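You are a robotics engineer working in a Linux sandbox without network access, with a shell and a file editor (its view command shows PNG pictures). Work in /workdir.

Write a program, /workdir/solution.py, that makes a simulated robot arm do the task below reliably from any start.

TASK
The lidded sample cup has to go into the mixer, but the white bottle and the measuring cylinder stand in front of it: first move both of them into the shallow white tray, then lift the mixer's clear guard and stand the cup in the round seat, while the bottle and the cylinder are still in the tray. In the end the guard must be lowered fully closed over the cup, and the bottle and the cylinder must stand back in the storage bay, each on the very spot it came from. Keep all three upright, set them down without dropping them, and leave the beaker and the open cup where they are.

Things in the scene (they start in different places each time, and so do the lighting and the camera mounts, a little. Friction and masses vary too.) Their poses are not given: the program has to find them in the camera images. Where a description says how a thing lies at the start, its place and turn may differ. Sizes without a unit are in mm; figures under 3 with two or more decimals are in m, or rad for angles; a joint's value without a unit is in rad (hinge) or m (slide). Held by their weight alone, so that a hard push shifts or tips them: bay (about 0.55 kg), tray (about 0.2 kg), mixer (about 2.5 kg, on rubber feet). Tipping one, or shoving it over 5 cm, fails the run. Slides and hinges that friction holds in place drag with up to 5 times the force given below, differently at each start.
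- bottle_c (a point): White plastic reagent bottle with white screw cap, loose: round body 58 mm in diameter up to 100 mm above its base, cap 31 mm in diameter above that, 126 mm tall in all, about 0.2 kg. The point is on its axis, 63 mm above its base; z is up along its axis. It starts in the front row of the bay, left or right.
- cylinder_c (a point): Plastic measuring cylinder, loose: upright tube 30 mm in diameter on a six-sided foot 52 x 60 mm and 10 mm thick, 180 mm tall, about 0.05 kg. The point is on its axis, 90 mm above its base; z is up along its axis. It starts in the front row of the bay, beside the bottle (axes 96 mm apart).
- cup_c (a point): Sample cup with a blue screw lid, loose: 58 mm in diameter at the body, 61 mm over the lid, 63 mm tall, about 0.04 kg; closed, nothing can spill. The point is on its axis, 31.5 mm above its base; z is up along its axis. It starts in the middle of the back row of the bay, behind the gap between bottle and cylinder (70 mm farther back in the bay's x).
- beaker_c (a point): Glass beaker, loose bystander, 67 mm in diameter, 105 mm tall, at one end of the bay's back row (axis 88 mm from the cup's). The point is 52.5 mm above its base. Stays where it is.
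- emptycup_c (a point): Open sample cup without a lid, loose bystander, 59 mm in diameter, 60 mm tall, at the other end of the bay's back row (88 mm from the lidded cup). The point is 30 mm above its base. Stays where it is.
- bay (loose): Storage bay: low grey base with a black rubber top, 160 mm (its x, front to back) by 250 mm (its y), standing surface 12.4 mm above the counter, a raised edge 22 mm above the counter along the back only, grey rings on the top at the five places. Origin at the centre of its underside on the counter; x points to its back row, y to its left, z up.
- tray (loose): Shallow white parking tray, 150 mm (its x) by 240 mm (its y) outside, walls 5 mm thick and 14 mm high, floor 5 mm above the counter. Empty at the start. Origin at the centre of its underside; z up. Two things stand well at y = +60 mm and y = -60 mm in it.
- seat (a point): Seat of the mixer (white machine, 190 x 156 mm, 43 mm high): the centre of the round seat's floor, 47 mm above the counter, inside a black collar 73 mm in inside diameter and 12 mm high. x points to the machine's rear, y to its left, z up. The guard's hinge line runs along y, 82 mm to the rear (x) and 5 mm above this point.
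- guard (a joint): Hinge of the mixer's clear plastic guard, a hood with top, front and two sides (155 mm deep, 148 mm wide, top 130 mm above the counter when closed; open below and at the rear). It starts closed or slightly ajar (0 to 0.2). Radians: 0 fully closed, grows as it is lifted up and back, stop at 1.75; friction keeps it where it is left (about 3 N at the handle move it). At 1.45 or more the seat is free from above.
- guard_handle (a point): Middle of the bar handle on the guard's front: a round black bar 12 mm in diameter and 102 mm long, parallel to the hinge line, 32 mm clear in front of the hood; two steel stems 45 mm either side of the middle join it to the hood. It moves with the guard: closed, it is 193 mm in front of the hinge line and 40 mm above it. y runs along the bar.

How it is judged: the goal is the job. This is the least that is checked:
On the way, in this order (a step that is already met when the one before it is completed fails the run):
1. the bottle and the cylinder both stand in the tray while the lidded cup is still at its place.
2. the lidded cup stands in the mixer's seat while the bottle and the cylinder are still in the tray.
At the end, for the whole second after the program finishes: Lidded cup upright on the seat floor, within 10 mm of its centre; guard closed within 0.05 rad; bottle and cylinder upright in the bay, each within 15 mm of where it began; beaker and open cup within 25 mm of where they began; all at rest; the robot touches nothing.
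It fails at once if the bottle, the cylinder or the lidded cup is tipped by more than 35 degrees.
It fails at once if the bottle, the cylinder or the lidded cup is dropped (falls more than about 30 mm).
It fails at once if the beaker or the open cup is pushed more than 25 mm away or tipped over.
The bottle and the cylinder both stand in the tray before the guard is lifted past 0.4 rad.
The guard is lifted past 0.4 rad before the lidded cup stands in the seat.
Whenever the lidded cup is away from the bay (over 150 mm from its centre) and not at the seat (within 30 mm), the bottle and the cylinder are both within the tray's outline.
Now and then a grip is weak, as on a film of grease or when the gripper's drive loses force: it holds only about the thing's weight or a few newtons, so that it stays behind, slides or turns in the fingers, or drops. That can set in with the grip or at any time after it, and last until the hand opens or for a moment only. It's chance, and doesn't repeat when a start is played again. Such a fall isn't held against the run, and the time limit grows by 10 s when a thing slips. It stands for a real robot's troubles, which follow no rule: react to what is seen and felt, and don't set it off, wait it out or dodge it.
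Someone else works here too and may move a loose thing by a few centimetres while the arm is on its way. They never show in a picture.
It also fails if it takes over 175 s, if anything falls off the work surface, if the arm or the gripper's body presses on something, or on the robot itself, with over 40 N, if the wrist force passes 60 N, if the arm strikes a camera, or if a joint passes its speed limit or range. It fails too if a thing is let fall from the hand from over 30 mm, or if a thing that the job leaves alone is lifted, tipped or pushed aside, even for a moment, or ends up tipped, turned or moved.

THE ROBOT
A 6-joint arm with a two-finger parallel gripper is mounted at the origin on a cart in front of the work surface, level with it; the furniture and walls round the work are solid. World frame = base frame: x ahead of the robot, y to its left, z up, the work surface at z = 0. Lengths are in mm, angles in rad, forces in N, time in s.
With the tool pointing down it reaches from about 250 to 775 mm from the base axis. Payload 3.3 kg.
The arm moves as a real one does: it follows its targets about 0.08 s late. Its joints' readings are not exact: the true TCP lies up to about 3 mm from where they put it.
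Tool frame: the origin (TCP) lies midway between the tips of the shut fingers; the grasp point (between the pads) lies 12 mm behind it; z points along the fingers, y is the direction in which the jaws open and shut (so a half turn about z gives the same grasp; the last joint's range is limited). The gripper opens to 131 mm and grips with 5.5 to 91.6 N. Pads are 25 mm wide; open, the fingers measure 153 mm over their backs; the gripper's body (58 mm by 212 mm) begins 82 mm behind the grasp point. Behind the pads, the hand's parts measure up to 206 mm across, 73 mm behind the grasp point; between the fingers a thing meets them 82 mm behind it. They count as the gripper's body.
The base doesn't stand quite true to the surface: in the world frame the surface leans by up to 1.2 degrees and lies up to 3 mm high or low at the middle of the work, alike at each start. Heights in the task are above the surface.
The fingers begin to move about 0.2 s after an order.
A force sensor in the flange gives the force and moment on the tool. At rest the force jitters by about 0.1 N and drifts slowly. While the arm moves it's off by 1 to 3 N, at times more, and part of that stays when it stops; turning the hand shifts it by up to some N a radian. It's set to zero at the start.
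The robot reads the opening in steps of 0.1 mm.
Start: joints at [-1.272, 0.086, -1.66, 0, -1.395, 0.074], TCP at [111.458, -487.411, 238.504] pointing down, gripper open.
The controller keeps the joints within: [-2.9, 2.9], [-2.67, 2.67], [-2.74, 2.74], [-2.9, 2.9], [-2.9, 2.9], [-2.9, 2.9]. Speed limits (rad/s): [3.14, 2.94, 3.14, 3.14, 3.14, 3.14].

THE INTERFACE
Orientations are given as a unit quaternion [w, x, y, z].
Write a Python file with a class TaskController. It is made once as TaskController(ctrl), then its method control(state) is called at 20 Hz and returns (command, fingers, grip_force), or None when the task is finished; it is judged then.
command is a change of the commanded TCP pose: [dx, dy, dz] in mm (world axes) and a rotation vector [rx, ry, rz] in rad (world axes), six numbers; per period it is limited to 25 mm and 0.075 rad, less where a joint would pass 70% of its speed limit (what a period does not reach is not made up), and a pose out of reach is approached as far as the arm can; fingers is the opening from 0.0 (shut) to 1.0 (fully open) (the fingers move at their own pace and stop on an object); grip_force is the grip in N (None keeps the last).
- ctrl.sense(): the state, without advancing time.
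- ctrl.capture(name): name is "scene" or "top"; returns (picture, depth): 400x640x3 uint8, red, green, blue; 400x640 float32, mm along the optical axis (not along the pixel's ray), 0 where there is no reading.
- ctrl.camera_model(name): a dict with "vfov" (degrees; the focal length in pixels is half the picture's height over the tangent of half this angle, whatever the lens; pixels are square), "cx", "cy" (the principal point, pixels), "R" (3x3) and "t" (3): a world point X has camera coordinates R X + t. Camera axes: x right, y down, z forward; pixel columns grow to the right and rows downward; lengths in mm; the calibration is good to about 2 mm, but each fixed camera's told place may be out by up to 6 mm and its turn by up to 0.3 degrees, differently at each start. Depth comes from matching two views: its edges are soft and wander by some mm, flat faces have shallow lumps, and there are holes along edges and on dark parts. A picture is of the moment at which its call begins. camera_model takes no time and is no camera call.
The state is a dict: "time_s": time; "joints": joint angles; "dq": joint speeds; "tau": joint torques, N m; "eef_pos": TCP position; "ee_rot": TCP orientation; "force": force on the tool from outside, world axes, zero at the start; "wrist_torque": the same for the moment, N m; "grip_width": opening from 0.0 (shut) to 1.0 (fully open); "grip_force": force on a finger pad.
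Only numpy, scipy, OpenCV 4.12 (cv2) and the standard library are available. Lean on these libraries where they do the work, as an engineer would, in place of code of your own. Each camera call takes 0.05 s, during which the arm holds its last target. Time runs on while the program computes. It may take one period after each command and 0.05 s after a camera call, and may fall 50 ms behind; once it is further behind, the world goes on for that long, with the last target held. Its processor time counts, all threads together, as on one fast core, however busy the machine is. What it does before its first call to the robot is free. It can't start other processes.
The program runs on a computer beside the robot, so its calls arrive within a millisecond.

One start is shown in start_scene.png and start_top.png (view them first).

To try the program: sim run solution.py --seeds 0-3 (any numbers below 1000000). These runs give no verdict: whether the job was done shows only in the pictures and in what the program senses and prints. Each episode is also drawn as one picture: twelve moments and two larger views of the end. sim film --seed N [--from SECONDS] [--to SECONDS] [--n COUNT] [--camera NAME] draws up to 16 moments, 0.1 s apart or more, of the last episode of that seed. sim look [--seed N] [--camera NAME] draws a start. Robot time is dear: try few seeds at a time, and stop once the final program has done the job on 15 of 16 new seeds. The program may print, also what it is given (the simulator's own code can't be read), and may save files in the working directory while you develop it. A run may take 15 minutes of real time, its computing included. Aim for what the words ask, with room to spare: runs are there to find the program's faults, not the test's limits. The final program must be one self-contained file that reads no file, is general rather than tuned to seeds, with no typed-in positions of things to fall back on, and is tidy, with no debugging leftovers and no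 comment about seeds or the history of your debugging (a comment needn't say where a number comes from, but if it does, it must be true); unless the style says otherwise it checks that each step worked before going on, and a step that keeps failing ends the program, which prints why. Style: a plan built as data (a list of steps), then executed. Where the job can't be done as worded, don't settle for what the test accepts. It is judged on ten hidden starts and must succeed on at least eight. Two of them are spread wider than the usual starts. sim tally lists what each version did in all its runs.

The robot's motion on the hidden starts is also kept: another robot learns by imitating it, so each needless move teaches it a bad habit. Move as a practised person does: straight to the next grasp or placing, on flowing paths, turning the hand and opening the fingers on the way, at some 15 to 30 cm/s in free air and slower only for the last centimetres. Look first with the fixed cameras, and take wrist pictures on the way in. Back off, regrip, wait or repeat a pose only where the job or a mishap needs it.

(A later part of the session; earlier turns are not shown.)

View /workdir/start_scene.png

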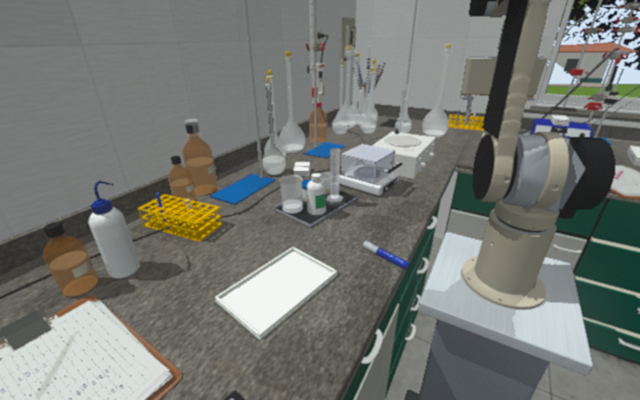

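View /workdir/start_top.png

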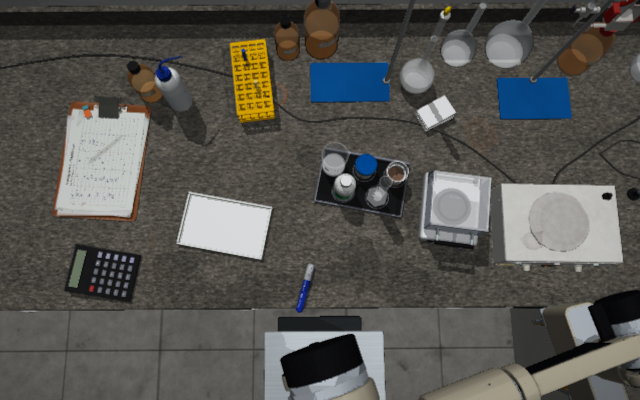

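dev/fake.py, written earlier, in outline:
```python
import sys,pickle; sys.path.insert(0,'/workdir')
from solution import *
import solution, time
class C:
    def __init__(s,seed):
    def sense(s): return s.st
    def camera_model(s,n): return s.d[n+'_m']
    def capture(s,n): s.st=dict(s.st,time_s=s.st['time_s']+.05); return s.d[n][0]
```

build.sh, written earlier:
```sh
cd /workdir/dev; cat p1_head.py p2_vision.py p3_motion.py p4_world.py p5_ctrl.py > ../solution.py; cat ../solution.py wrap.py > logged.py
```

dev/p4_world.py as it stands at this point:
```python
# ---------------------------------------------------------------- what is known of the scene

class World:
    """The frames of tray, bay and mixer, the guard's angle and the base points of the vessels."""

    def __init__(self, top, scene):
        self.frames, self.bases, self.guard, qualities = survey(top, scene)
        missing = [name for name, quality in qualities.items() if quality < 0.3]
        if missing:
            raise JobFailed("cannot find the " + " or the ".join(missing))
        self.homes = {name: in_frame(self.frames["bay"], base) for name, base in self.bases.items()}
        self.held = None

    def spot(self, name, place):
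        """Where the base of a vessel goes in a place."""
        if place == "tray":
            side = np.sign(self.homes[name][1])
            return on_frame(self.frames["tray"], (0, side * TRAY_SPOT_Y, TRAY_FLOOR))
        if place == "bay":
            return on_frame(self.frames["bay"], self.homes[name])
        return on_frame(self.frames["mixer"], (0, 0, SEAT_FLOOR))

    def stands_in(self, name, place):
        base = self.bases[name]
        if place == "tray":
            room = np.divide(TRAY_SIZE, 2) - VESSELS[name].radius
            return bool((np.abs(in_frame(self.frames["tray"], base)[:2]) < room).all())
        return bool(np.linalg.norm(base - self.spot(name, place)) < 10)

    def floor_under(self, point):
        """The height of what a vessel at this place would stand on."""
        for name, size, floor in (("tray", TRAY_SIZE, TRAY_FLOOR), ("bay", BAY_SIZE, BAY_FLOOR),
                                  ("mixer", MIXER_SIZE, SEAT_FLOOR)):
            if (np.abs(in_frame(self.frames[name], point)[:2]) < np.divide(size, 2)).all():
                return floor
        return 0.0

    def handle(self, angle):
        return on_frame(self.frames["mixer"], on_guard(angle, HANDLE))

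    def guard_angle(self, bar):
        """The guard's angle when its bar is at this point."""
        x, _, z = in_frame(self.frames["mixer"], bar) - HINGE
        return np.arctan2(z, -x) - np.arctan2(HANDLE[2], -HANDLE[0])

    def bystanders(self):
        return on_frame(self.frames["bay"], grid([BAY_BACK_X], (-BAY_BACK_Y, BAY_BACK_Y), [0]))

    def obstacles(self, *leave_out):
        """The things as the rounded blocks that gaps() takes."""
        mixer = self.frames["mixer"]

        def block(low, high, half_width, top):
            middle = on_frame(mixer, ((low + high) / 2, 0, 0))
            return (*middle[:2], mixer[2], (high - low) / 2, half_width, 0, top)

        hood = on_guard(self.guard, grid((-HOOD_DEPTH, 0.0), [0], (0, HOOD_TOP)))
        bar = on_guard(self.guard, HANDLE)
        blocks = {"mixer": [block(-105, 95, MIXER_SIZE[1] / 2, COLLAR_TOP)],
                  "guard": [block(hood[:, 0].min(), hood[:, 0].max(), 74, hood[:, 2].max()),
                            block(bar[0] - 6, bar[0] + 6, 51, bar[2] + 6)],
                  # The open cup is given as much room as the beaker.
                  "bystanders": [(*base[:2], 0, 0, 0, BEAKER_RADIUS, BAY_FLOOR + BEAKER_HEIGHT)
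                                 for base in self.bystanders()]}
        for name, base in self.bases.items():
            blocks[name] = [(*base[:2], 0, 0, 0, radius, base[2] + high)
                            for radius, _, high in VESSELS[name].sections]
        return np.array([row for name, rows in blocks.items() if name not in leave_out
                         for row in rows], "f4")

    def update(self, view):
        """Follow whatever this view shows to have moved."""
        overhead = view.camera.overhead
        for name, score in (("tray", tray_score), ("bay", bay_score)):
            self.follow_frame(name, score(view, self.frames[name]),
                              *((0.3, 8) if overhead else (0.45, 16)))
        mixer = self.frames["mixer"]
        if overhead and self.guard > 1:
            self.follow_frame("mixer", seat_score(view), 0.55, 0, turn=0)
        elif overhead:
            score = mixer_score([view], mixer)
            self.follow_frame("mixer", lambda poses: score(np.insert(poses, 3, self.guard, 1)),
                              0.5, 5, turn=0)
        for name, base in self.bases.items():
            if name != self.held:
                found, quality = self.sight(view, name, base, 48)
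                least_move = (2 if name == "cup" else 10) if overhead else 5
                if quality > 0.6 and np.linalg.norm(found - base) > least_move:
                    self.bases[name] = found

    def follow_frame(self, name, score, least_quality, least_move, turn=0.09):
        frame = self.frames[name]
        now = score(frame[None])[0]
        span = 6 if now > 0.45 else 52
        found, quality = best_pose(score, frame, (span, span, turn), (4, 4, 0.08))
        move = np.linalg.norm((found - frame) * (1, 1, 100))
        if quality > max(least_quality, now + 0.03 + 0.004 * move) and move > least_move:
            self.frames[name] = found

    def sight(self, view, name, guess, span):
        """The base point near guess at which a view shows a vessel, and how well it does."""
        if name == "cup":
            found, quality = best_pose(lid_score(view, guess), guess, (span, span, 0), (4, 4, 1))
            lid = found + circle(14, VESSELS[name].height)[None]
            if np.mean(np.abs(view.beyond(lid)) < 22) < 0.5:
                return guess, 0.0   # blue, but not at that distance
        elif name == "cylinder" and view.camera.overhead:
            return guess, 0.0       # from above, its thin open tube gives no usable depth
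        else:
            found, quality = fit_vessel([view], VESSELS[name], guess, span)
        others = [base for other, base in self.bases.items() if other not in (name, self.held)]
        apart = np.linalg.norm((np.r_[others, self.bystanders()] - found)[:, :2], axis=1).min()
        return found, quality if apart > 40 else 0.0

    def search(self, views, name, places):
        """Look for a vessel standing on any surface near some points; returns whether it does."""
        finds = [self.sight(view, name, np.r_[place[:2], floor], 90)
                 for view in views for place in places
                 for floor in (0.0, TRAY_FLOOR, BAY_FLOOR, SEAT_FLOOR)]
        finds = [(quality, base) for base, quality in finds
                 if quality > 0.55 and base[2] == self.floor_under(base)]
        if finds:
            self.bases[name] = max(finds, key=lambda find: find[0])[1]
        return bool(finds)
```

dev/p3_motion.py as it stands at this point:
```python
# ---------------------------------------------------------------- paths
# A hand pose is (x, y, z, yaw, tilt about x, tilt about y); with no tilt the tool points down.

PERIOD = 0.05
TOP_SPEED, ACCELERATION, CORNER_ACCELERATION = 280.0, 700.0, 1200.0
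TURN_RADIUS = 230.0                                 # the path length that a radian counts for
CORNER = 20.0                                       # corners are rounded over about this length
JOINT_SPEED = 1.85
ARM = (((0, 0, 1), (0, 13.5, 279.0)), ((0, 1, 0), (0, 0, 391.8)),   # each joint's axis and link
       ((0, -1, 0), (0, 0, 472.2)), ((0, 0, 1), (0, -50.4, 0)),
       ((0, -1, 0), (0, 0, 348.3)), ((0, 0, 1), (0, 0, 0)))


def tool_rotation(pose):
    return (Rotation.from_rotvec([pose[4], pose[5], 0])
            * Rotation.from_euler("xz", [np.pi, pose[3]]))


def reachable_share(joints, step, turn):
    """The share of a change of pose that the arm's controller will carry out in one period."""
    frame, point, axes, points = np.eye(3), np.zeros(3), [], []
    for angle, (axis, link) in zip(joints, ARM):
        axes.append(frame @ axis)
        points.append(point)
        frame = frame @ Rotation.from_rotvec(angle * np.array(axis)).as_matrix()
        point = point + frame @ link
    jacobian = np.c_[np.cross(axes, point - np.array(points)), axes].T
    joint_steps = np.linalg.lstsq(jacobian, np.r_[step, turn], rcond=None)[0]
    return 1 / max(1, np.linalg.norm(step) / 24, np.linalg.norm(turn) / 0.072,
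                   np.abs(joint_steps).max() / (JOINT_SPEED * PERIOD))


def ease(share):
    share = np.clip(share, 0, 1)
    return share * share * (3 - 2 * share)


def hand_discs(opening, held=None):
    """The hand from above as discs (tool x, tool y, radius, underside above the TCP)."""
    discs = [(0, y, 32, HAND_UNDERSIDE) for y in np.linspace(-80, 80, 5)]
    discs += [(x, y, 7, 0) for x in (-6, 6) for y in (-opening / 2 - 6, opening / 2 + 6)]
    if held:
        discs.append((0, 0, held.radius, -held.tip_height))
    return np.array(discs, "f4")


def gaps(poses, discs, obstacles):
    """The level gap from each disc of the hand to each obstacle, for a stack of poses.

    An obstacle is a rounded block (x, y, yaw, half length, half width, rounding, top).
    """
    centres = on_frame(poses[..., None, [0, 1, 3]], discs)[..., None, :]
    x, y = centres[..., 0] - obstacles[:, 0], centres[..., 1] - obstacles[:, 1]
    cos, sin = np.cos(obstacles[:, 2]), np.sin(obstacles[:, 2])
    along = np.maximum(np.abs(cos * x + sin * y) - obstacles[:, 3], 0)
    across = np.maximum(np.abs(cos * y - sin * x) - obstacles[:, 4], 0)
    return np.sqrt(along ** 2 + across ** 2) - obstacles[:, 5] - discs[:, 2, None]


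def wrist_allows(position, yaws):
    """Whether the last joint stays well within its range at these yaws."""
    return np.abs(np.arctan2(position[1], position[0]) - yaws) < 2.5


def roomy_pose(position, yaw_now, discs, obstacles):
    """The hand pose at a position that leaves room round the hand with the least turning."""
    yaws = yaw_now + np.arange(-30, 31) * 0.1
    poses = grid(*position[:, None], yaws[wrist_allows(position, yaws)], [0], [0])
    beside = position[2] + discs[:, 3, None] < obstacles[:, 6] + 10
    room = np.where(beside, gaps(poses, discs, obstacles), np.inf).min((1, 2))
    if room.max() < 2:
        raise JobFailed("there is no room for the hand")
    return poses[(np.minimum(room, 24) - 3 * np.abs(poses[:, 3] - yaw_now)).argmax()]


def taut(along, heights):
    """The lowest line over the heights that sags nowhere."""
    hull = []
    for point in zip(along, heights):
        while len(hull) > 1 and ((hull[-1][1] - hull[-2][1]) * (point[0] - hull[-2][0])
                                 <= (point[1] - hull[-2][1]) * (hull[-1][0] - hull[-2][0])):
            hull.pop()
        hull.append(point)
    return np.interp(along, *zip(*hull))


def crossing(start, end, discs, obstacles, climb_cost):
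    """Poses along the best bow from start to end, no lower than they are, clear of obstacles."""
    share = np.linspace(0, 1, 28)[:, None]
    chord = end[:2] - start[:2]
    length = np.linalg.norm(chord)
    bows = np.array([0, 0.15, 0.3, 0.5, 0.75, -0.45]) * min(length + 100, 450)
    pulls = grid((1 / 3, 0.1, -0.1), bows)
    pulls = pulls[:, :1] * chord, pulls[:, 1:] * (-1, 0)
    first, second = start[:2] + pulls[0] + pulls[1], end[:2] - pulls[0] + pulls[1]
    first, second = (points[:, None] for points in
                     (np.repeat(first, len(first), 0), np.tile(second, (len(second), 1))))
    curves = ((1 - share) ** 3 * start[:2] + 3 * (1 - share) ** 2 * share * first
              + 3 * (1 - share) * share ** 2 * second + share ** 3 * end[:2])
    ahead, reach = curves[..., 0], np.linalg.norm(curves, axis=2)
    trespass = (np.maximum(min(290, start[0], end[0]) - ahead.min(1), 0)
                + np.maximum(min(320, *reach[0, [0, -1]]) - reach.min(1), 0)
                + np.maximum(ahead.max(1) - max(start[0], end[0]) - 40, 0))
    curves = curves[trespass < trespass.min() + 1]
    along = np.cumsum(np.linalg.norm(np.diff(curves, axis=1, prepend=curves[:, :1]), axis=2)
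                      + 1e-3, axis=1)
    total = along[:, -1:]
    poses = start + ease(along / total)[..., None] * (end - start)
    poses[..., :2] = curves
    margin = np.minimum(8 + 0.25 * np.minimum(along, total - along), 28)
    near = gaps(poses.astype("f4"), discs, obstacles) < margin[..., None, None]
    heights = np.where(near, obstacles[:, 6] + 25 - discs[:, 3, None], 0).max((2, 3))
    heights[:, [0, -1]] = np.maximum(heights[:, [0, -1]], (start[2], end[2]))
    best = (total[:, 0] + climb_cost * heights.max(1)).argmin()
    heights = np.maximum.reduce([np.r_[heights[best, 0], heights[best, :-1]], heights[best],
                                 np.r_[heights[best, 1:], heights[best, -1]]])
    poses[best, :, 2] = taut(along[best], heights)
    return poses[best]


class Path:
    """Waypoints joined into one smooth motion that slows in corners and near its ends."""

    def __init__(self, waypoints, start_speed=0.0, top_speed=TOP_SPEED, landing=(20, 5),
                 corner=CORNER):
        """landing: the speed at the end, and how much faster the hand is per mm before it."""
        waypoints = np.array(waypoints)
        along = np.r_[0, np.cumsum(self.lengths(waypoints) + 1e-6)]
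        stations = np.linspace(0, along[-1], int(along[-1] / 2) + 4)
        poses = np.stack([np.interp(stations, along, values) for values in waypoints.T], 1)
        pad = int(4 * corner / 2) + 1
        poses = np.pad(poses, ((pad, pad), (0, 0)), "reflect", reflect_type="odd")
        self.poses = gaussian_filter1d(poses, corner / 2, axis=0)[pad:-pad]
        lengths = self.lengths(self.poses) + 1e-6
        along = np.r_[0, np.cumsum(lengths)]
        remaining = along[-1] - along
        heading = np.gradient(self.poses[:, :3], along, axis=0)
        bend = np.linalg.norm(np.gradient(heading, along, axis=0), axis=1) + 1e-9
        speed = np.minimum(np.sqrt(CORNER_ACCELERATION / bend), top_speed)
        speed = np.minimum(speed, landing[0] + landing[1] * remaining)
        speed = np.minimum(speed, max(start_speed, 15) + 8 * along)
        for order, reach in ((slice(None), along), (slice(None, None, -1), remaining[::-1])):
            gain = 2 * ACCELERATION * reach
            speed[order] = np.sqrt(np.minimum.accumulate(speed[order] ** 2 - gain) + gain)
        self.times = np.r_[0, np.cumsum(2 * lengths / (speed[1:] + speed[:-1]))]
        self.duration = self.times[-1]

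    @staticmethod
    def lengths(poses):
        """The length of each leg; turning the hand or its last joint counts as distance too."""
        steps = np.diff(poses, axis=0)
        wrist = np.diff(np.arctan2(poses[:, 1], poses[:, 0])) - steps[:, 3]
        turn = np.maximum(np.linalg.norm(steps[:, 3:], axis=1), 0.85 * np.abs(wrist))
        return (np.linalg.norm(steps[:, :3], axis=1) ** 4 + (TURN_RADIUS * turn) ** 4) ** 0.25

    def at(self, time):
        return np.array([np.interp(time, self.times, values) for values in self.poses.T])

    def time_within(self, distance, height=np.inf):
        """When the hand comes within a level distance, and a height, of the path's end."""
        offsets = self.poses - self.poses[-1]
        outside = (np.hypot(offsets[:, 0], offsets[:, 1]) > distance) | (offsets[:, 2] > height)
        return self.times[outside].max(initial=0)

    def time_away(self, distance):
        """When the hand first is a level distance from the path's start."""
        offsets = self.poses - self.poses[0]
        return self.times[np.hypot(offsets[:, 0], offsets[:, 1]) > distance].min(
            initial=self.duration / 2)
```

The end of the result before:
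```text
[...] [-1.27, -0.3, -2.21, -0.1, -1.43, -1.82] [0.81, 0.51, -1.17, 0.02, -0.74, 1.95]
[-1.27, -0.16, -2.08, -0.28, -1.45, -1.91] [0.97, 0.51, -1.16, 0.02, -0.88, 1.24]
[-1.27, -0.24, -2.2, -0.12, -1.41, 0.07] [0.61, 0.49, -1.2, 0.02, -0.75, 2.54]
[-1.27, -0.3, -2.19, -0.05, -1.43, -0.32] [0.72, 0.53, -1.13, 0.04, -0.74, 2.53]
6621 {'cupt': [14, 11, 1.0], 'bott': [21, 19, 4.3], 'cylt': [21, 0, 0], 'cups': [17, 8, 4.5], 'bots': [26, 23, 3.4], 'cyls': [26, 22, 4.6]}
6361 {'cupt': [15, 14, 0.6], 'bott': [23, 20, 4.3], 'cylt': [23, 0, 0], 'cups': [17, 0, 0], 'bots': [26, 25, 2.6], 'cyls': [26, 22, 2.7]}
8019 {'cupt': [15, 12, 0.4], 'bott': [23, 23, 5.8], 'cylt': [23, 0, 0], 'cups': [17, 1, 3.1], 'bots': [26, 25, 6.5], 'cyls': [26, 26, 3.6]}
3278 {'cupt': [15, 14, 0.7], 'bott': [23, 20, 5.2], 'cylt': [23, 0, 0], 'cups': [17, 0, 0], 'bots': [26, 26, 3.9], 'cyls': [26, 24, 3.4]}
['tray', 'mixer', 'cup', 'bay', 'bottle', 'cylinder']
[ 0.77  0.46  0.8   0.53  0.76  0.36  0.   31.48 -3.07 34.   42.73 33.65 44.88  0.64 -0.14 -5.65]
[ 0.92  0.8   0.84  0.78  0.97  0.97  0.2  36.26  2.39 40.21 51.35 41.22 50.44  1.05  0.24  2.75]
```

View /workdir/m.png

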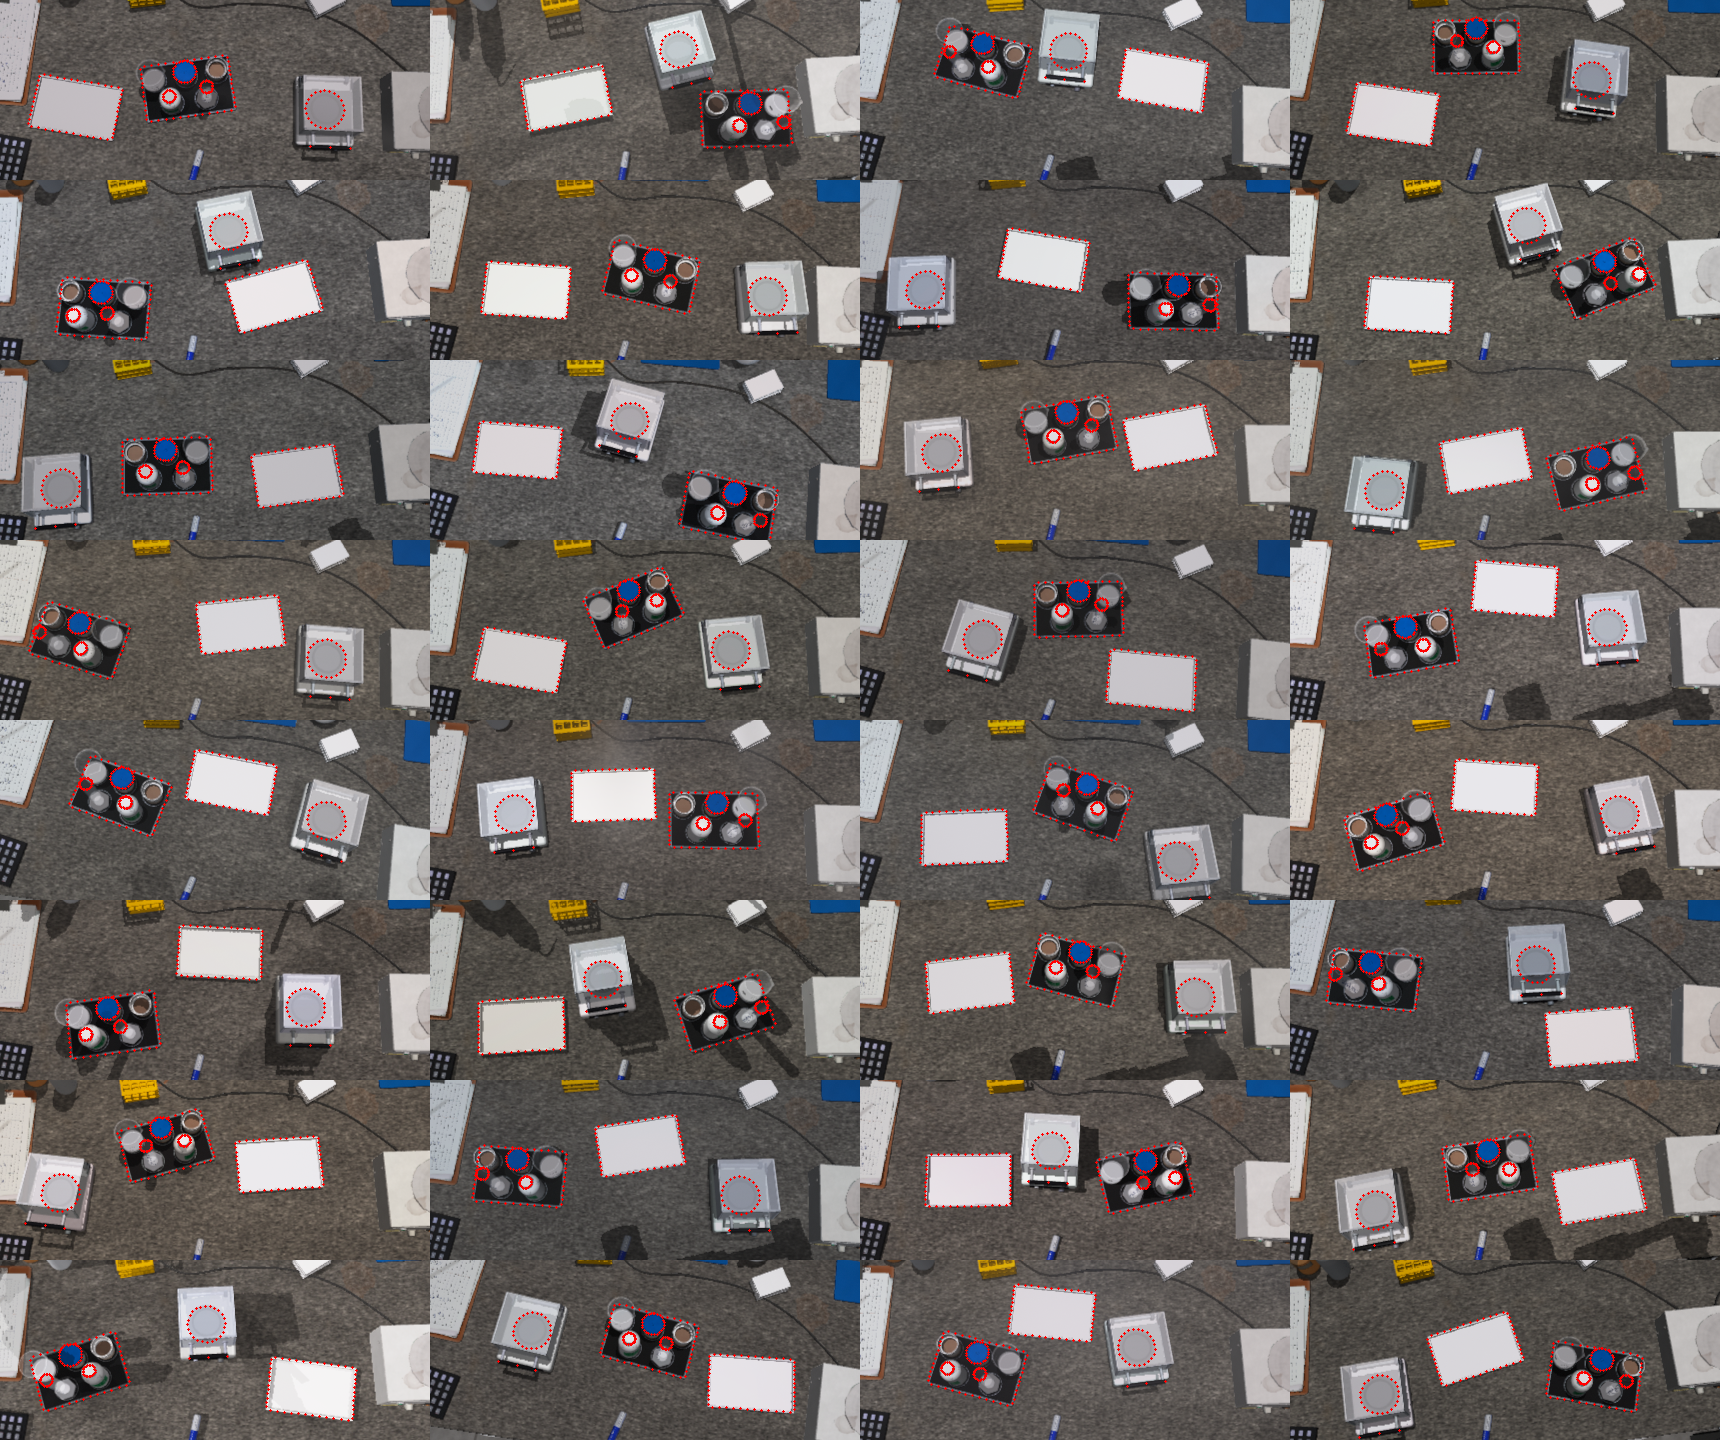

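```bash
cd /workdir/dev; python3 - <<'E'
t=open('p4_world.py').read()
t=t.replace("if quality < 0.3]","if quality < 0.22]")
t=t.replace('''        self.held = None

''','''        self.held = None
        side = self.cylinder_side()
        self.parking = {"cylinder": side * TRAY_SPOT_Y, "bottle": -side * TRAY_SPOT_Y}

    def cylinder_side(self):
        """The half of the tray in which the tall cylinder is least in the hand's way.

        It keeps clear of where the hand works at the mixer and, after that, of the bottle's path.
        """
        def merit(side):
            spot = on_frame(self.frames["tray"], (0, side * TRAY_SPOT_Y, 0))
            x, y, _ = in_frame(self.frames["mixer"], spot)
            room = np.hypot(x - np.clip(x, -260, 60), y)
            return 3 * min(room, 200) + np.linalg.norm(spot - self.bases["bottle"])

        return max((-1, 1), key=merit)

''',1)
t=t.replace('''            side = np.sign(self.homes[name][1])
            return on_frame(self.frames["tray"], (0, side * TRAY_SPOT_Y, TRAY_FLOOR))''','''            return on_frame(self.frames["tray"], (0, self.parking[name], TRAY_FLOOR))''')
open('p4_world.py','w').write(t)
t=open('p3_motion.py').read().replace("yaws) < 2.5","yaws) < 2.4"); open('p3_motion.py','w').write(t)
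E
sh build.sh; cat > audit.py <<'E'
from fake import *
import fake
real=solution.survey
def rect(f,s,off=0): return on_frame(f,grid(np.linspace(-1,1,15)*s[0]/2+off,np.linspace(-1,1,15)*s[1]/2,[0]))
def wide(rng):
    while 1:
        k=rng.permutation(3); F={}
        for n,i in zip(('tray','bay','mixer'),k):
            x=rng.uniform(470,670) if i==1 else rng.uniform(350,580); y=(320,10,-270)[i]+rng.uniform(-1,1)*(100,140,90)[i]
            F[n]=np.array([x,y,rng.uniform(-1,1)*{'tray':.35,'bay':.65,'mixer':.35}[n]])
        R=[rect(F['tray'],TRAY_SIZE),rect(F['bay'],BAY_SIZE),rect(F['mixer'],(210,156),-10)]
        if min(np.linalg.norm(R[i][:,None]-R[j],axis=2).min() for i,j in ((0,1),(0,2),(1,2)))>18: break
    s=rng.choice([-1,1]); B={n:on_frame(F['bay'],p) for n,p in (('cup',(35,0,12.4)),('bottle',(-35,48*s,12.4)),('cylinder',(-35,-48*s,12.4)))}
    return F,B,rng.uniform(0,.2),{}
body=grid([-29,0,29],np.linspace(-106,106,15),[-88,-120,-160])
def audit(seed,rng=None):
    solution.survey=(lambda *a:wide(rng)) if rng else real
    rec=[]; orig=TaskController.control
    def ctl(s,st):
        r=orig(s,st)
        if r is not None:
            w=s.world; R=tool_rotation(s.pose); wd=st['grip_width']*131; onbar=s.opening==0 and not w.held
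            parts={'body':R.apply(body)+s.pose[:3],'finger':R.apply(grid([-12,12],[-wd/2-11,-wd/2,wd/2,wd/2+11],[0,-25,-50]))+s.pose[:3]}
            if w.held and s.opening==0:
                v=VESSELS[w.held]; parts['load']=np.concatenate([circle(r_,z-v.tip_height) for r_,a,b in v.sections for z in (a,b)])+s.pose[:3]
            for pn,P in parts.items():
                ob=w.obstacles(w.held,'mixer',*(['guard'] if onbar or (abs(s.pose[4:]).max()>.2) else []))
                g=gaps(np.c_[P,np.zeros((len(P),3))],np.zeros((1,4)),ob)[:,0]; dz=P[:,2,None]-ob[:,6]
                dist=np.where(dz>0,np.hypot(np.maximum(g,0),dz),g); i=np.unravel_index(dist.argmin(),dist.shape)
                rec.append((round(float(dist.min()),1),pn,w.held,int(ob[i[1],6]),round(st['time_s'],1)))
            if w.held: rec.append((999-(s.pose[2]-VESSELS[w.held].tip_height),'z',w.held,0,0))
        return r
    TaskController.control=ctl
    try: P,T,mx=run(seed)
    finally: TaskController.control=orig
    j6=np.arctan2(P[:,2],P[:,1])-P[:,4]; r=np.hypot(P[:,1],P[:,2])
    z={n:int(999-min([x[0] for x in rec if x[1]=='z' and x[2]==n],default=999)) for n in VESSELS}
    print(seed,'T%.0f j6 %.2f r %d-%d'%(P[-1,0],abs(j6).max(),r.min(),r.max()),*z.values(),min(x for x in rec if x[1]=='body'),min((x for x in rec if x[1]=='finger'),key=lambda x:x[0]),min((x for x in rec if x[1]=='load'),key=lambda x:x[0],default=None),flush=True)
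if __name__=="__main__":
    a,b=int(sys.argv[2]),int(sys.argv[3])
    for s in range(a,b): audit(s%56,np.random.default_rng(s) if sys.argv[1]=='w' else None)
E
sed -i "s/min(x for x in rec if x\[1\]=='body')/min((x for x in rec if x[1]=='body'),key=lambda x:x[0])/" audit.py
export OMP_NUM_THREADS=1; python3 audit.py n 0 28 > a1 2>&1 & python3 audit.py n 28 56 > a2 2>&1 & python3 audit.py w 0 30 > a3 2>&1 & python3 audit.py w 30 60 >a4 2>&1; wait; cat a1 a2; echo WIDE; cat a3 a4
```

```text
0 T49 j6 2.41 r 331-695 66 66 97 (27.2, 'body', 'bottle', 185, 14.6) (15.0, 'finger', None, 75, 22.7) (17.4, 'load', 'cylinder', 117, 2.7)
1 T54 j6 2.16 r 354-747 66 66 97 (12.4, 'body', 'bottle', 149, 18.4) (15.0, 'finger', None, 75, 26.0) (18.1, 'load', 'cylinder', 117, 5.5)
2 T48 j6 2.31 r 386-693 66 66 97 (28.0, 'body', None, 117, 22.5) (15.0, 'finger', None, 110, 27.3) (19.2, 'load', 'cylinder', 117, 3.6)
3 T54 j6 2.34 r 320-674 67 66 113 (24.5, 'body', 'cup', 248, 29.1) (15.0, 'finger', None, 75, 26.4) (18.1, 'load', 'cylinder', 117, 4.7)
4 T48 j6 2.40 r 356-643 66 66 97 (28.2, 'body', None, 117, 23.0) (15.0, 'finger', None, 110, 27.4) (16.8, 'load', 'cylinder', 117, 3.2)
5 T48 j6 2.09 r 357-688 66 65 98 (26.2, 'body', None, 117, 22.5) (15.0, 'finger', None, 110, 28.3) (15.5, 'load', 'bottle', 117, 10.1)
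6 T47 j6 2.39 r 356-675 66 65 98 (22.7, 'body', None, 117, 22.0) (15.0, 'finger', None, 110, 27.3) (18.2, 'load', 'bottle', 117, 10.6)
7 T49 j6 2.09 r 360-745 66 66 109 (26.6, 'body', 'bottle', 185, 15.3) (15.0, 'finger', None, 75, 23.0) (18.6, 'load', 'bottle', 117, 12.7)
8 T48 j6 1.98 r 425-738 66 66 97 (29.9, 'body', None, 117, 22.9) (15.1, 'finger', None, 75, 22.4) (20.0, 'load', 'bottle', 75, 10.8)
9 T50 j6 2.34 r 367-737 66 67 109 (20.0, 'body', None, 117, 23.8) (15.0, 'finger', None, 75, 23.3) (17.8, 'load', 'cylinder', 117, 2.7)
10 T49 j6 2.40 r 326-750 67 66 113 (28.0, 'body', 'cup', 206, 25.4) (14.9, 'finger', None, 75, 23.1) (16.0, 'load', 'bottle', 117, 12.3)
11 T47 j6 2.25 r 414-743 66 66 97 (22.7, 'body', 'cup', 206, 24.3) (15.0, 'finger', None, 110, 26.6) (16.6, 'load', 'cylinder', 117, 4.4)
12 T50 j6 2.05 r 340-757 66 66 97 (25.2, 'body', 'bottle', 185, 14.8) (15.0, 'finger', None, 75, 23.4) (20.8, 'load', 'bottle', 117, 11.3)
13 T51 j6 2.12 r 336-698 66 66 97 (21.5, 'body', 'cup', 206, 26.0) (14.9, 'finger', None, 75, 23.6) (18.3, 'load', 'cylinder', 117, 3.5)
14 T51 j6 2.16 r 317-715 137 66 97 (19.3, 'body', None, 117, 25.1) (15.0, 'finger', None, 75, 24.7) (16.9, 'load', 'bottle', 117, 14.0)
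15 T48 j6 2.32 r 358-645 66 66 97 (20.3, 'body', None, 117, 23.2) (15.0, 'finger', None, 110, 27.8) (19.5, 'load', 'cylinder', 117, 3.7)
16 T50 j6 1.96 r 414-755 66 66 97 (22.9, 'body', None, 117, 23.6) (14.9, 'finger', None, 75, 23.1) (16.2, 'load', 'cylinder', 117, 3.7)
17 T47 j6 2.37 r 357-643 66 65 98 (23.7, 'body', 'cup', 206, 24.7) (15.0, 'finger', None, 110, 27.1) (16.5, 'load', 'bottle', 117, 11.4)
18 T47 j6 2.36 r 419-670 66 66 98 (24.9, 'body', 'cup', 206, 25.1) (15.0, 'finger', None, 75, 22.3) (18.8, 'load', 'bottle', 117, 10.2)
19 T52 j6 2.12 r 354-759 66 67 97 (20.8, 'body', None, 117, 25.6) (15.0, 'finger', None, 75, 25.1) (17.3, 'load', 'bottle', 117, 13.1)
20 T47 j6 2.02 r 398-735 66 65 98 (23.5, 'body', None, 117, 22.3) (15.0, 'finger', None, 110, 27.2) (20.2, 'load', 'cup', 117, 23.3)
21 T47 j6 2.28 r 415-708 66 66 98 (25.9, 'body', None, 117, 22.4) (15.0, 'finger', None, 110, 27.7) (20.5, 'load', 'bottle', 117, 9.8)
22 T48 j6 1.86 r 459-718 66 66 98 (28.7, 'body', None, 117, 22.6) (15.0, 'finger', None, 110, 28.1) (19.4, 'load', 'cylinder', 117, 45.7)
23 T46 j6 2.21 r 353-681 65 65 97 (27.6, 'body', 'bottle', 185, 12.8) (15.0, 'finger', None, 75, 21.6) (19.7, 'load', 'bottle', 117, 10.2)
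24 T48 j6 2.28 r 366-648 66 65 98 (22.0, 'body', 'cup', 206, 25.4) (15.0, 'finger', None, 110, 27.7) (21.5, 'load', 'cup', 117, 24.0)
25 T49 j6 2.39 r 351-737 142 66 97 (23.6, 'body', None, 117, 32.8) (14.9, 'finger', None, 75, 22.9) (17.5, 'load', 'cylinder', 117, 3.3)
26 T51 j6 2.00 r 335-751 67 66 98 (25.3, 'body', 'bottle', 185, 16.9) (15.0, 'finger', None, 75, 24.6) (20.4, 'load', 'cylinder', 117, 4.6)
27 T46 j6 2.14 r 393-724 66 66 97 (22.1, 'body', 'cup', 206, 24.5) (15.0, 'finger', None, 110, 26.8) (20.6, 'load', 'cylinder', 117, 4.1)
28 T49 j6 1.97 r 324-741 66 66 98 (5.7, 'body', None, 131, 34.3) (15.0, 'finger', None, 75, 23.8) (18.3, 'load', 'cylinder', 117, 4.2)
29 T47 j6 2.44 r 392-684 66 66 97 (25.2, 'body', 'bottle', 185, 12.9) (15.0, 'finger', None, 110, 26.8) (15.9, 'load', 'bottle', 117, 11.3)
30 T51 j6 2.24 r 330-697 142 66 98 (25.1, 'body', 'bottle', 185, 13.3) (15.0, 'finger', None, 110, 29.7) (16.5, 'load', 'cylinder', 117, 3.4)
31 T50 j6 2.37 r 367-759 66 66 97 (22.5, 'body', 'cup', 206, 25.6) (14.9, 'finger', None, 75, 23.5) (20.0, 'load', 'bottle', 117, 11.4)
32 T48 j6 2.02 r 341-689 66 66 97 (25.8, 'body', 'bottle', 185, 13.4) (15.0, 'finger', None, 75, 22.9) (18.4, 'load', 'cylinder', 117, 4.3)
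33 T52 j6 2.35 r 351-741 143 66 109 (29.8, 'body', None, 117, 24.6) (15.0, 'finger', None, 75, 24.2) (20.8, 'load', 'cylinder', 117, 49.2)
34 T46 j6 2.22 r 416-716 66 65 97 (25.7, 'body', 'bottle', 185, 12.3) (15.0, 'finger', None, 110, 26.7) (20.1, 'load', 'cylinder', 117, 4.3)
35 T49 j6 1.99 r 328-604 66 66 98 (24.8, 'body', None, 117, 23.3) (15.0, 'finger', None, 110, 29.0) (20.1, 'load', 'cylinder', 117, 2.5)
36 T54 j6 2.49 r 342-662 67 66 98 (26.9, 'body', None, 117, 26.5) (15.0, 'finger', None, 75, 26.1) (17.6, 'load', 'cylinder', 117, 4.9)
37 T48 j6 2.30 r 377-636 66 66 97 (26.3, 'body', None, 117, 23.4) (15.0, 'finger', None, 110, 27.8) (17.7, 'load', 'cylinder', 117, 4.7)
38 T44 j6 1.81 r 382-640 66 65 96 (27.5, 'body', None, 117, 21.1) (15.1, 'finger', None, 75, 20.6) (20.1, 'load', 'cup', 117, 22.0)
39 T50 j6 2.40 r 342-688 66 66 98 (29.6, 'body', 'bottle', 185, 14.2) (15.0, 'finger', None, 75, 24.1) (18.3, 'load', 'bottle', 117, 12.0)
40 T50 j6 2.19 r 375-735 67 66 98 (29.8, 'body', None, 117, 24.5) (15.0, 'finger', None, 75, 24.0) (18.3, 'load', 'bottle', 117, 12.8)
41 T47 j6 2.35 r 406-738 66 66 99 (28.2, 'body', None, 117, 22.4) (15.0, 'finger', None, 75, 21.9) (19.0, 'load', 'bottle', 117, 10.0)
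42 T47 j6 2.07 r 364-609 66 66 97 (21.2, 'body', None, 117, 22.4) (15.0, 'finger', None, 75, 22.0) (19.3, 'load', 'cylinder', 117, 3.7)
43 T50 j6 2.39 r 351-683 66 66 98 (27.9, 'body', 'bottle', 185, 13.5) (15.0, 'finger', None, 110, 30.1) (18.1, 'load', 'cylinder', 117, 5.1)
44 T50 j6 2.18 r 331-646 66 66 98 (25.1, 'body', 'bottle', 185, 14.3) (15.0, 'finger', None, 75, 24.2) (18.1, 'load', 'bottle', 117, 11.4)
45 T50 j6 2.47 r 332-695 67 66 98 (26.7, 'body', 'cup', 206, 25.6) (15.0, 'finger', None, 75, 23.2) (16.7, 'load', 'bottle', 117, 12.7)
46 T46 j6 2.26 r 407-687 66 65 97 (21.3, 'body', 'cup', 206, 24.0) (15.0, 'finger', None, 110, 26.3) (20.8, 'load', 'cup', 117, 22.8)
47 T53 j6 2.10 r 344-713 66 66 98 (27.9, 'body', 'bottle', 134, 18.3) (15.0, 'finger', None, 75, 25.8) (15.9, 'load', 'cylinder', 117, 4.9)
48 T47 j6 2.37 r 368-723 66 65 97 (24.5, 'body', None, 117, 22.8) (15.0, 'finger', None, 110, 27.2) (18.9, 'load', 'bottle', 117, 11.2)
49 T51 j6 2.37 r 344-638 66 66 98 (28.4, 'body', 'bottle', 185, 15.0) (15.0, 'finger', None, 110, 30.5) (16.6, 'load', 'cylinder', 117, 4.8)
50 T50 j6 1.97 r 363-696 66 66 98 (10.1, 'body', 'bottle', 150, 15.8) (15.0, 'finger', None, 75, 23.0) (18.7, 'load', 'bottle', 117, 11.5)
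51 T46 j6 2.29 r 342-630 66 65 97 (25.7, 'body', 'cup', 206, 24.4) (15.0, 'finger', None, 110, 26.7) (17.6, 'load', 'cylinder', 117, 3.6)
52 T54 j6 2.31 r 324-711 66 66 97 (27.5, 'body', None, 117, 26.7) (15.0, 'finger', None, 75, 26.2) (19.7, 'load', 'cylinder', 117, 4.8)
53 T47 j6 2.35 r 404-716 66 66 97 (26.6, 'body', 'cup', 206, 24.6) (15.0, 'finger', None, 110, 26.9) (21.2, 'load', 'cylinder', 117, 4.3)
54 T48 j6 1.94 r 353-667 66 142 98 (23.8, 'body', None, 117, 23.2) (15.0, 'finger', None, 110, 28.4) (16.7, 'load', 'bottle', 117, 11.8)
55 T48 j6 2.34 r 330-638 137 66 98 (24.0, 'body', None, 117, 22.6) (15.0, 'finger', None, 110, 28.0) (18.6, 'load', 'cylinder', 117, 2.4)
WIDE
0 T49 j6 1.70 r 331-675 142 142 109 (24.6, 'body', 'bottle', 185, 12.3) (15.0, 'finger', None, 110, 28.4) (16.1, 'load', 'cylinder', 117, 3.8)
1 T50 j6 2.22 r 367-694 66 65 98 (25.8, 'body', 'bottle', 185, 13.3) (15.0, 'finger', None, 110, 28.7) (17.4, 'load', 'cylinder', 117, 3.8)
2 T50 j6 2.36 r 321-741 66 66 113 (18.5, 'body', None, 117, 23.9) (15.0, 'finger', None, 75, 23.4) (17.3, 'load', 'cylinder', 117, 2.7)
3 T47 j6 2.38 r 392-734 66 66 97 (25.1, 'body', 'bottle', 185, 13.9) (15.0, 'finger', None, 75, 22.0) (17.1, 'load', 'cylinder', 117, 2.9)
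4 T51 j6 2.25 r 321-677 66 66 113 (25.5, 'body', None, 117, 24.6) (15.0, 'finger', None, 75, 24.2) (16.7, 'load', 'cylinder', 117, 4.5)
5 T50 j6 1.87 r 314-644 66 66 142 (22.9, 'body', None, 117, 23.7) (15.0, 'finger', None, 110, 28.9) (17.5, 'load', 'cylinder', 117, 2.5)
6 T47 j6 2.03 r 352-703 66 65 98 (22.1, 'body', None, 117, 22.7) (15.0, 'finger', None, 110, 27.3) (17.1, 'load', 'cylinder', 117, 3.9)
7 T52 j6 2.32 r 415-764 67 67 113 (20.2, 'body', None, 117, 24.7) (15.0, 'finger', None, 110, 29.1) (17.4, 'load', 'cylinder', 117, 2.9)
8 T49 j6 2.19 r 396-715 66 66 97 (22.7, 'body', 'cup', 206, 26.0) (15.0, 'finger', None, 110, 28.3) (16.6, 'load', 'bottle', 117, 12.1)
9 T55 j6 2.05 r 374-799 66 66 98 (21.4, 'body', None, 117, 27.1) (15.0, 'finger', None, 75, 26.7) (17.2, 'load', 'cylinder', 117, 4.7)
10 T47 j6 2.10 r 389-716 66 65 142 (18.1, 'body', None, 117, 22.5) (15.0, 'finger', None, 110, 27.5) (17.2, 'load', 'cylinder', 117, 4.1)
11 T53 j6 2.46 r 325-600 142 142 142 (18.1, 'body', None, 117, 26.2) (15.0, 'finger', None, 110, 31.6) (16.0, 'load', 'cylinder', 117, 5.9)
12 T53 j6 2.35 r 326-672 67 142 109 (29.9, 'body', None, 206, 31.3) (15.0, 'finger', None, 75, 24.5) (17.0, 'load', 'bottle', 117, 11.7)
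13 T48 j6 2.18 r 347-654 66 66 97 (26.3, 'body', 'bottle', 185, 13.3) (15.0, 'finger', None, 110, 27.6) (16.4, 'load', 'cylinder', 117, 4.5)
14 T51 j6 2.02 r 374-748 66 66 97 (27.2, 'body', None, 117, 25.3) (15.0, 'finger', None, 75, 24.8) (17.3, 'load', 'cylinder', 117, 4.5)
15 T54 j6 2.38 r 330-668 66 66 97 (29.9, 'body', None, 206, 30.0) (15.0, 'finger', None, 75, 24.9) (16.1, 'load', 'cylinder', 117, 3.5)
16 T49 j6 2.09 r 357-752 66 65 98 (27.6, 'body', None, 117, 24.1) (15.0, 'finger', None, 110, 29.5) (16.8, 'load', 'bottle', 117, 12.4)
17 T50 j6 2.38 r 341-602 66 66 98 (24.3, 'body', 'cup', 206, 26.5) (15.0, 'finger', None, 110, 28.8) (17.4, 'load', 'cylinder', 117, 3.4)
18 T52 j6 2.30 r 427-756 66 66 97 (27.5, 'body', 'bottle', 185, 15.9) (15.0, 'finger', None, 75, 24.6) (17.3, 'load', 'cylinder', 117, 3.0)
19 T52 j6 1.99 r 378-796 66 66 97 (26.1, 'body', 'bottle', 185, 16.6) (15.0, 'finger', None, 75, 25.0) (16.9, 'load', 'cylinder', 117, 5.2)
20 T48 j6 2.36 r 324-621 66 65 142 (20.0, 'body', None, 117, 23.7) (15.0, 'finger', None, 110, 28.8) (17.1, 'load', 'cylinder', 117, 3.4)
21 T52 j6 2.35 r 323-671 66 66 98 (27.8, 'body', 'bottle', 185, 14.6) (15.0, 'finger', None, 110, 31.0) (17.0, 'load', 'cylinder', 117, 5.5)
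22 T50 j6 2.27 r 403-691 66 66 98 (23.8, 'body', None, 117, 24.1) (15.0, 'finger', None, 75, 23.6) (16.1, 'load', 'bottle', 117, 12.0)
23 T52 j6 2.05 r 385-646 66 66 97 (25.3, 'body', None, 117, 25.2) (15.0, 'finger', None, 75, 24.8) (16.9, 'load', 'cylinder', 117, 4.7)
24 T49 j6 2.43 r 391-640 66 66 142 (28.0, 'body', None, 117, 23.3) (15.0, 'finger', None, 110, 28.8) (17.2, 'load', 'cylinder', 117, 2.8)
25 T48 j6 2.35 r 369-699 142 142 142 (18.4, 'body', None, 117, 22.0) (15.0, 'finger', None, 110, 27.4) (13.2, 'load', 'bottle', 117, 38.2)
26 T50 j6 1.97 r 334-667 66 66 97 (24.6, 'body', None, 117, 24.0) (13.8, 'finger', None, 248, 22.4) (17.3, 'load', 'cylinder', 117, 3.8)
27 T53 j6 2.35 r 359-662 142 66 142 (25.4, 'body', None, 117, 25.4) (15.0, 'finger', None, 110, 31.4) (16.5, 'load', 'cylinder', 117, 3.5)
28 T52 j6 2.40 r 412-785 142 142 98 (27.3, 'body', None, 117, 24.4) (15.0, 'finger', None, 75, 23.9) (11.1, 'load', 'cylinder', 117, 49.4)
29 T51 j6 2.33 r 329-763 66 66 99 (24.4, 'body', None, 117, 24.9) (15.0, 'finger', None, 110, 30.8) (16.3, 'load', 'cylinder', 117, 5.3)
30 T48 j6 2.32 r 399-741 66 142 109 (20.3, 'body', None, 117, 22.6) (15.0, 'finger', None, 110, 28.1) (13.8, 'load', 'bottle', 117, 10.3)
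31 T50 j6 2.32 r 326-769 142 142 99 (22.4, 'body', None, 117, 24.4) (15.0, 'finger', None, 75, 24.0) (16.8, 'load', 'cylinder', 117, 5.4)
32 T46 j6 2.35 r 345-586 66 65 97 (27.6, 'body', 'bottle', 185, 12.6) (15.0, 'finger', None, 75, 21.4) (17.5, 'load', 'cylinder', 117, 3.9)
33 T57 j6 2.46 r 322-710 67 66 98 (20.2, 'body', None, 117, 28.2) (15.0, 'finger', None, 75, 27.8) (17.4, 'load', 'cylinder', 117, 5.1)
34 T48 j6 2.16 r 370-778 66 142 99 (29.0, 'body', None, 117, 22.5) (15.0, 'finger', None, 75, 22.0) (13.2, 'load', 'bottle', 117, 38.6)
35 T52 j6 1.88 r 376-799 66 66 98 (19.0, 'body', None, 117, 25.5) (15.0, 'finger', None, 75, 25.0) (17.3, 'load', 'cylinder', 117, 4.5)
36 T49 j6 2.15 r 424-766 66 66 97 (26.4, 'body', 'bottle', 185, 14.0) (15.0, 'finger', None, 75, 23.5) (17.2, 'load', 'cylinder', 117, 3.7)
37 T53 j6 2.22 r 321-654 66 66 142 (18.8, 'body', None, 117, 26.0) (15.0, 'finger', None, 110, 32.1) (17.2, 'load', 'cylinder', 117, 4.8)
38 T53 j6 2.24 r 375-696 142 66 113 (22.8, 'body', 'cup', 248, 27.3) (15.0, 'finger', None, 75, 25.2) (16.3, 'load', 'cylinder', 117, 4.6)
39 T50 j6 1.90 r 349-784 66 142 99 (25.7, 'body', None, 117, 23.3) (15.1, 'finger', None, 75, 22.8) (15.1, 'load', 'bottle', 117, 10.6)
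40 T52 j6 2.40 r 321-759 163 66 98 (26.8, 'body', 'bottle', 185, 15.6) (15.0, 'finger', None, 75, 24.3) (17.1, 'load', 'bottle', 117, 12.7)
41 T49 j6 2.39 r 344-605 66 66 97 (29.9, 'body', None, 206, 27.7) (15.0, 'finger', None, 75, 22.9) (17.5, 'load', 'cylinder', 117, 3.5)
42 T56 j6 2.03 r 333-684 136 165 98 (19.7, 'body', 'bottle', 140, 18.1) (15.0, 'finger', None, 75, 26.1) (17.1, 'load', 'cylinder', 117, 3.4)
43 T49 j6 2.36 r 382-752 142 142 99 (19.1, 'body', None, 117, 22.9) (15.0, 'finger', None, 110, 28.5) (16.6, 'load', 'cylinder', 117, 3.3)
44 T54 j6 2.20 r 339-695 66 66 99 (28.6, 'body', None, 117, 26.1) (15.0, 'finger', None, 75, 25.7) (17.2, 'load', 'cylinder', 117, 4.7)
45 T52 j6 2.37 r 427-743 66 66 98 (18.6, 'body', None, 117, 25.3) (15.0, 'finger', None, 110, 31.0) (17.5, 'load', 'cylinder', 117, 3.1)
46 T47 j6 2.40 r 347-627 66 66 97 (27.9, 'body', 'cup', 206, 24.7) (15.0, 'finger', None, 110, 27.1) (17.4, 'load', 'cylinder', 117, 3.5)
47 T47 j6 2.26 r 430-741 66 66 97 (26.7, 'body', None, 153, 10.7) (15.0, 'finger', None, 110, 26.8) (17.5, 'load', 'cylinder', 117, 4.0)
48 T55 j6 1.97 r 360-710 67 66 97 (26.1, 'body', 'bottle', 185, 18.2) (15.0, 'finger', None, 75, 26.8) (17.5, 'load', 'cylinder', 117, 4.7)
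49 T57 j6 2.38 r 320-687 166 123 142 (26.9, 'body', None, 117, 27.8) (15.0, 'finger', None, 75, 27.4) (17.3, 'load', 'cylinder', 117, 5.9)
50 T50 j6 2.49 r 331-715 66 66 98 (24.6, 'body', None, 117, 23.7) (14.9, 'finger', None, 75, 23.2) (17.2, 'load', 'cylinder', 117, 2.5)
51 T53 j6 2.44 r 320-609 142 142 142 (24.0, 'body', None, 117, 25.6) (15.0, 'finger', None, 110, 30.8) (15.9, 'load', 'cylinder', 117, 50.1)
52 T51 j6 2.20 r 377-698 66 66 98 (18.9, 'body', None, 117, 24.6) (15.0, 'finger', None, 110, 29.7) (17.4, 'load', 'cylinder', 117, 3.7)
53 T52 j6 2.16 r 359-806 67 66 97 (24.7, 'body', None, 117, 25.2) (15.0, 'finger', None, 75, 24.7) (17.1, 'load', 'cylinder', 117, 2.9)
54 T56 j6 2.14 r 326-795 66 66 98 (18.9, 'body', None, 117, 27.5) (15.0, 'finger', None, 110, 32.5) (17.2, 'load', 'cylinder', 117, 4.6)
55 T49 j6 1.90 r 357-725 142 142 99 (28.6, 'body', None, 117, 22.9) (15.0, 'finger', None, 75, 22.4) (12.6, 'load', 'cylinder', 117, 46.1)
0 T52 j6 2.13 r 332-681 66 66 98 (27.8, 'body', None, 117, 25.0) (15.0, 'finger', None, 110, 30.5) (17.5, 'load', 'cylinder', 117, 4.4)
1 T55 j6 2.31 r 398-752 66 67 113 (27.5, 'body', 'bottle', 185, 16.9) (15.0, 'finger', None, 75, 25.5) (17.3, 'load', 'cylinder', 117, 2.6)
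2 T53 j6 2.41 r 320-672 163 163 98 (20.3, 'body', None, 117, 24.9) (15.0, 'finger', None, 110, 29.3) (15.1, 'load', 'bottle', 117, 40.6)
3 T54 j6 2.06 r 322-650 127 127 97 (28.3, 'body', None, 117, 26.7) (15.0, 'finger', None, 75, 26.3) (17.3, 'load', 'cylinder', 117, 4.5)
```

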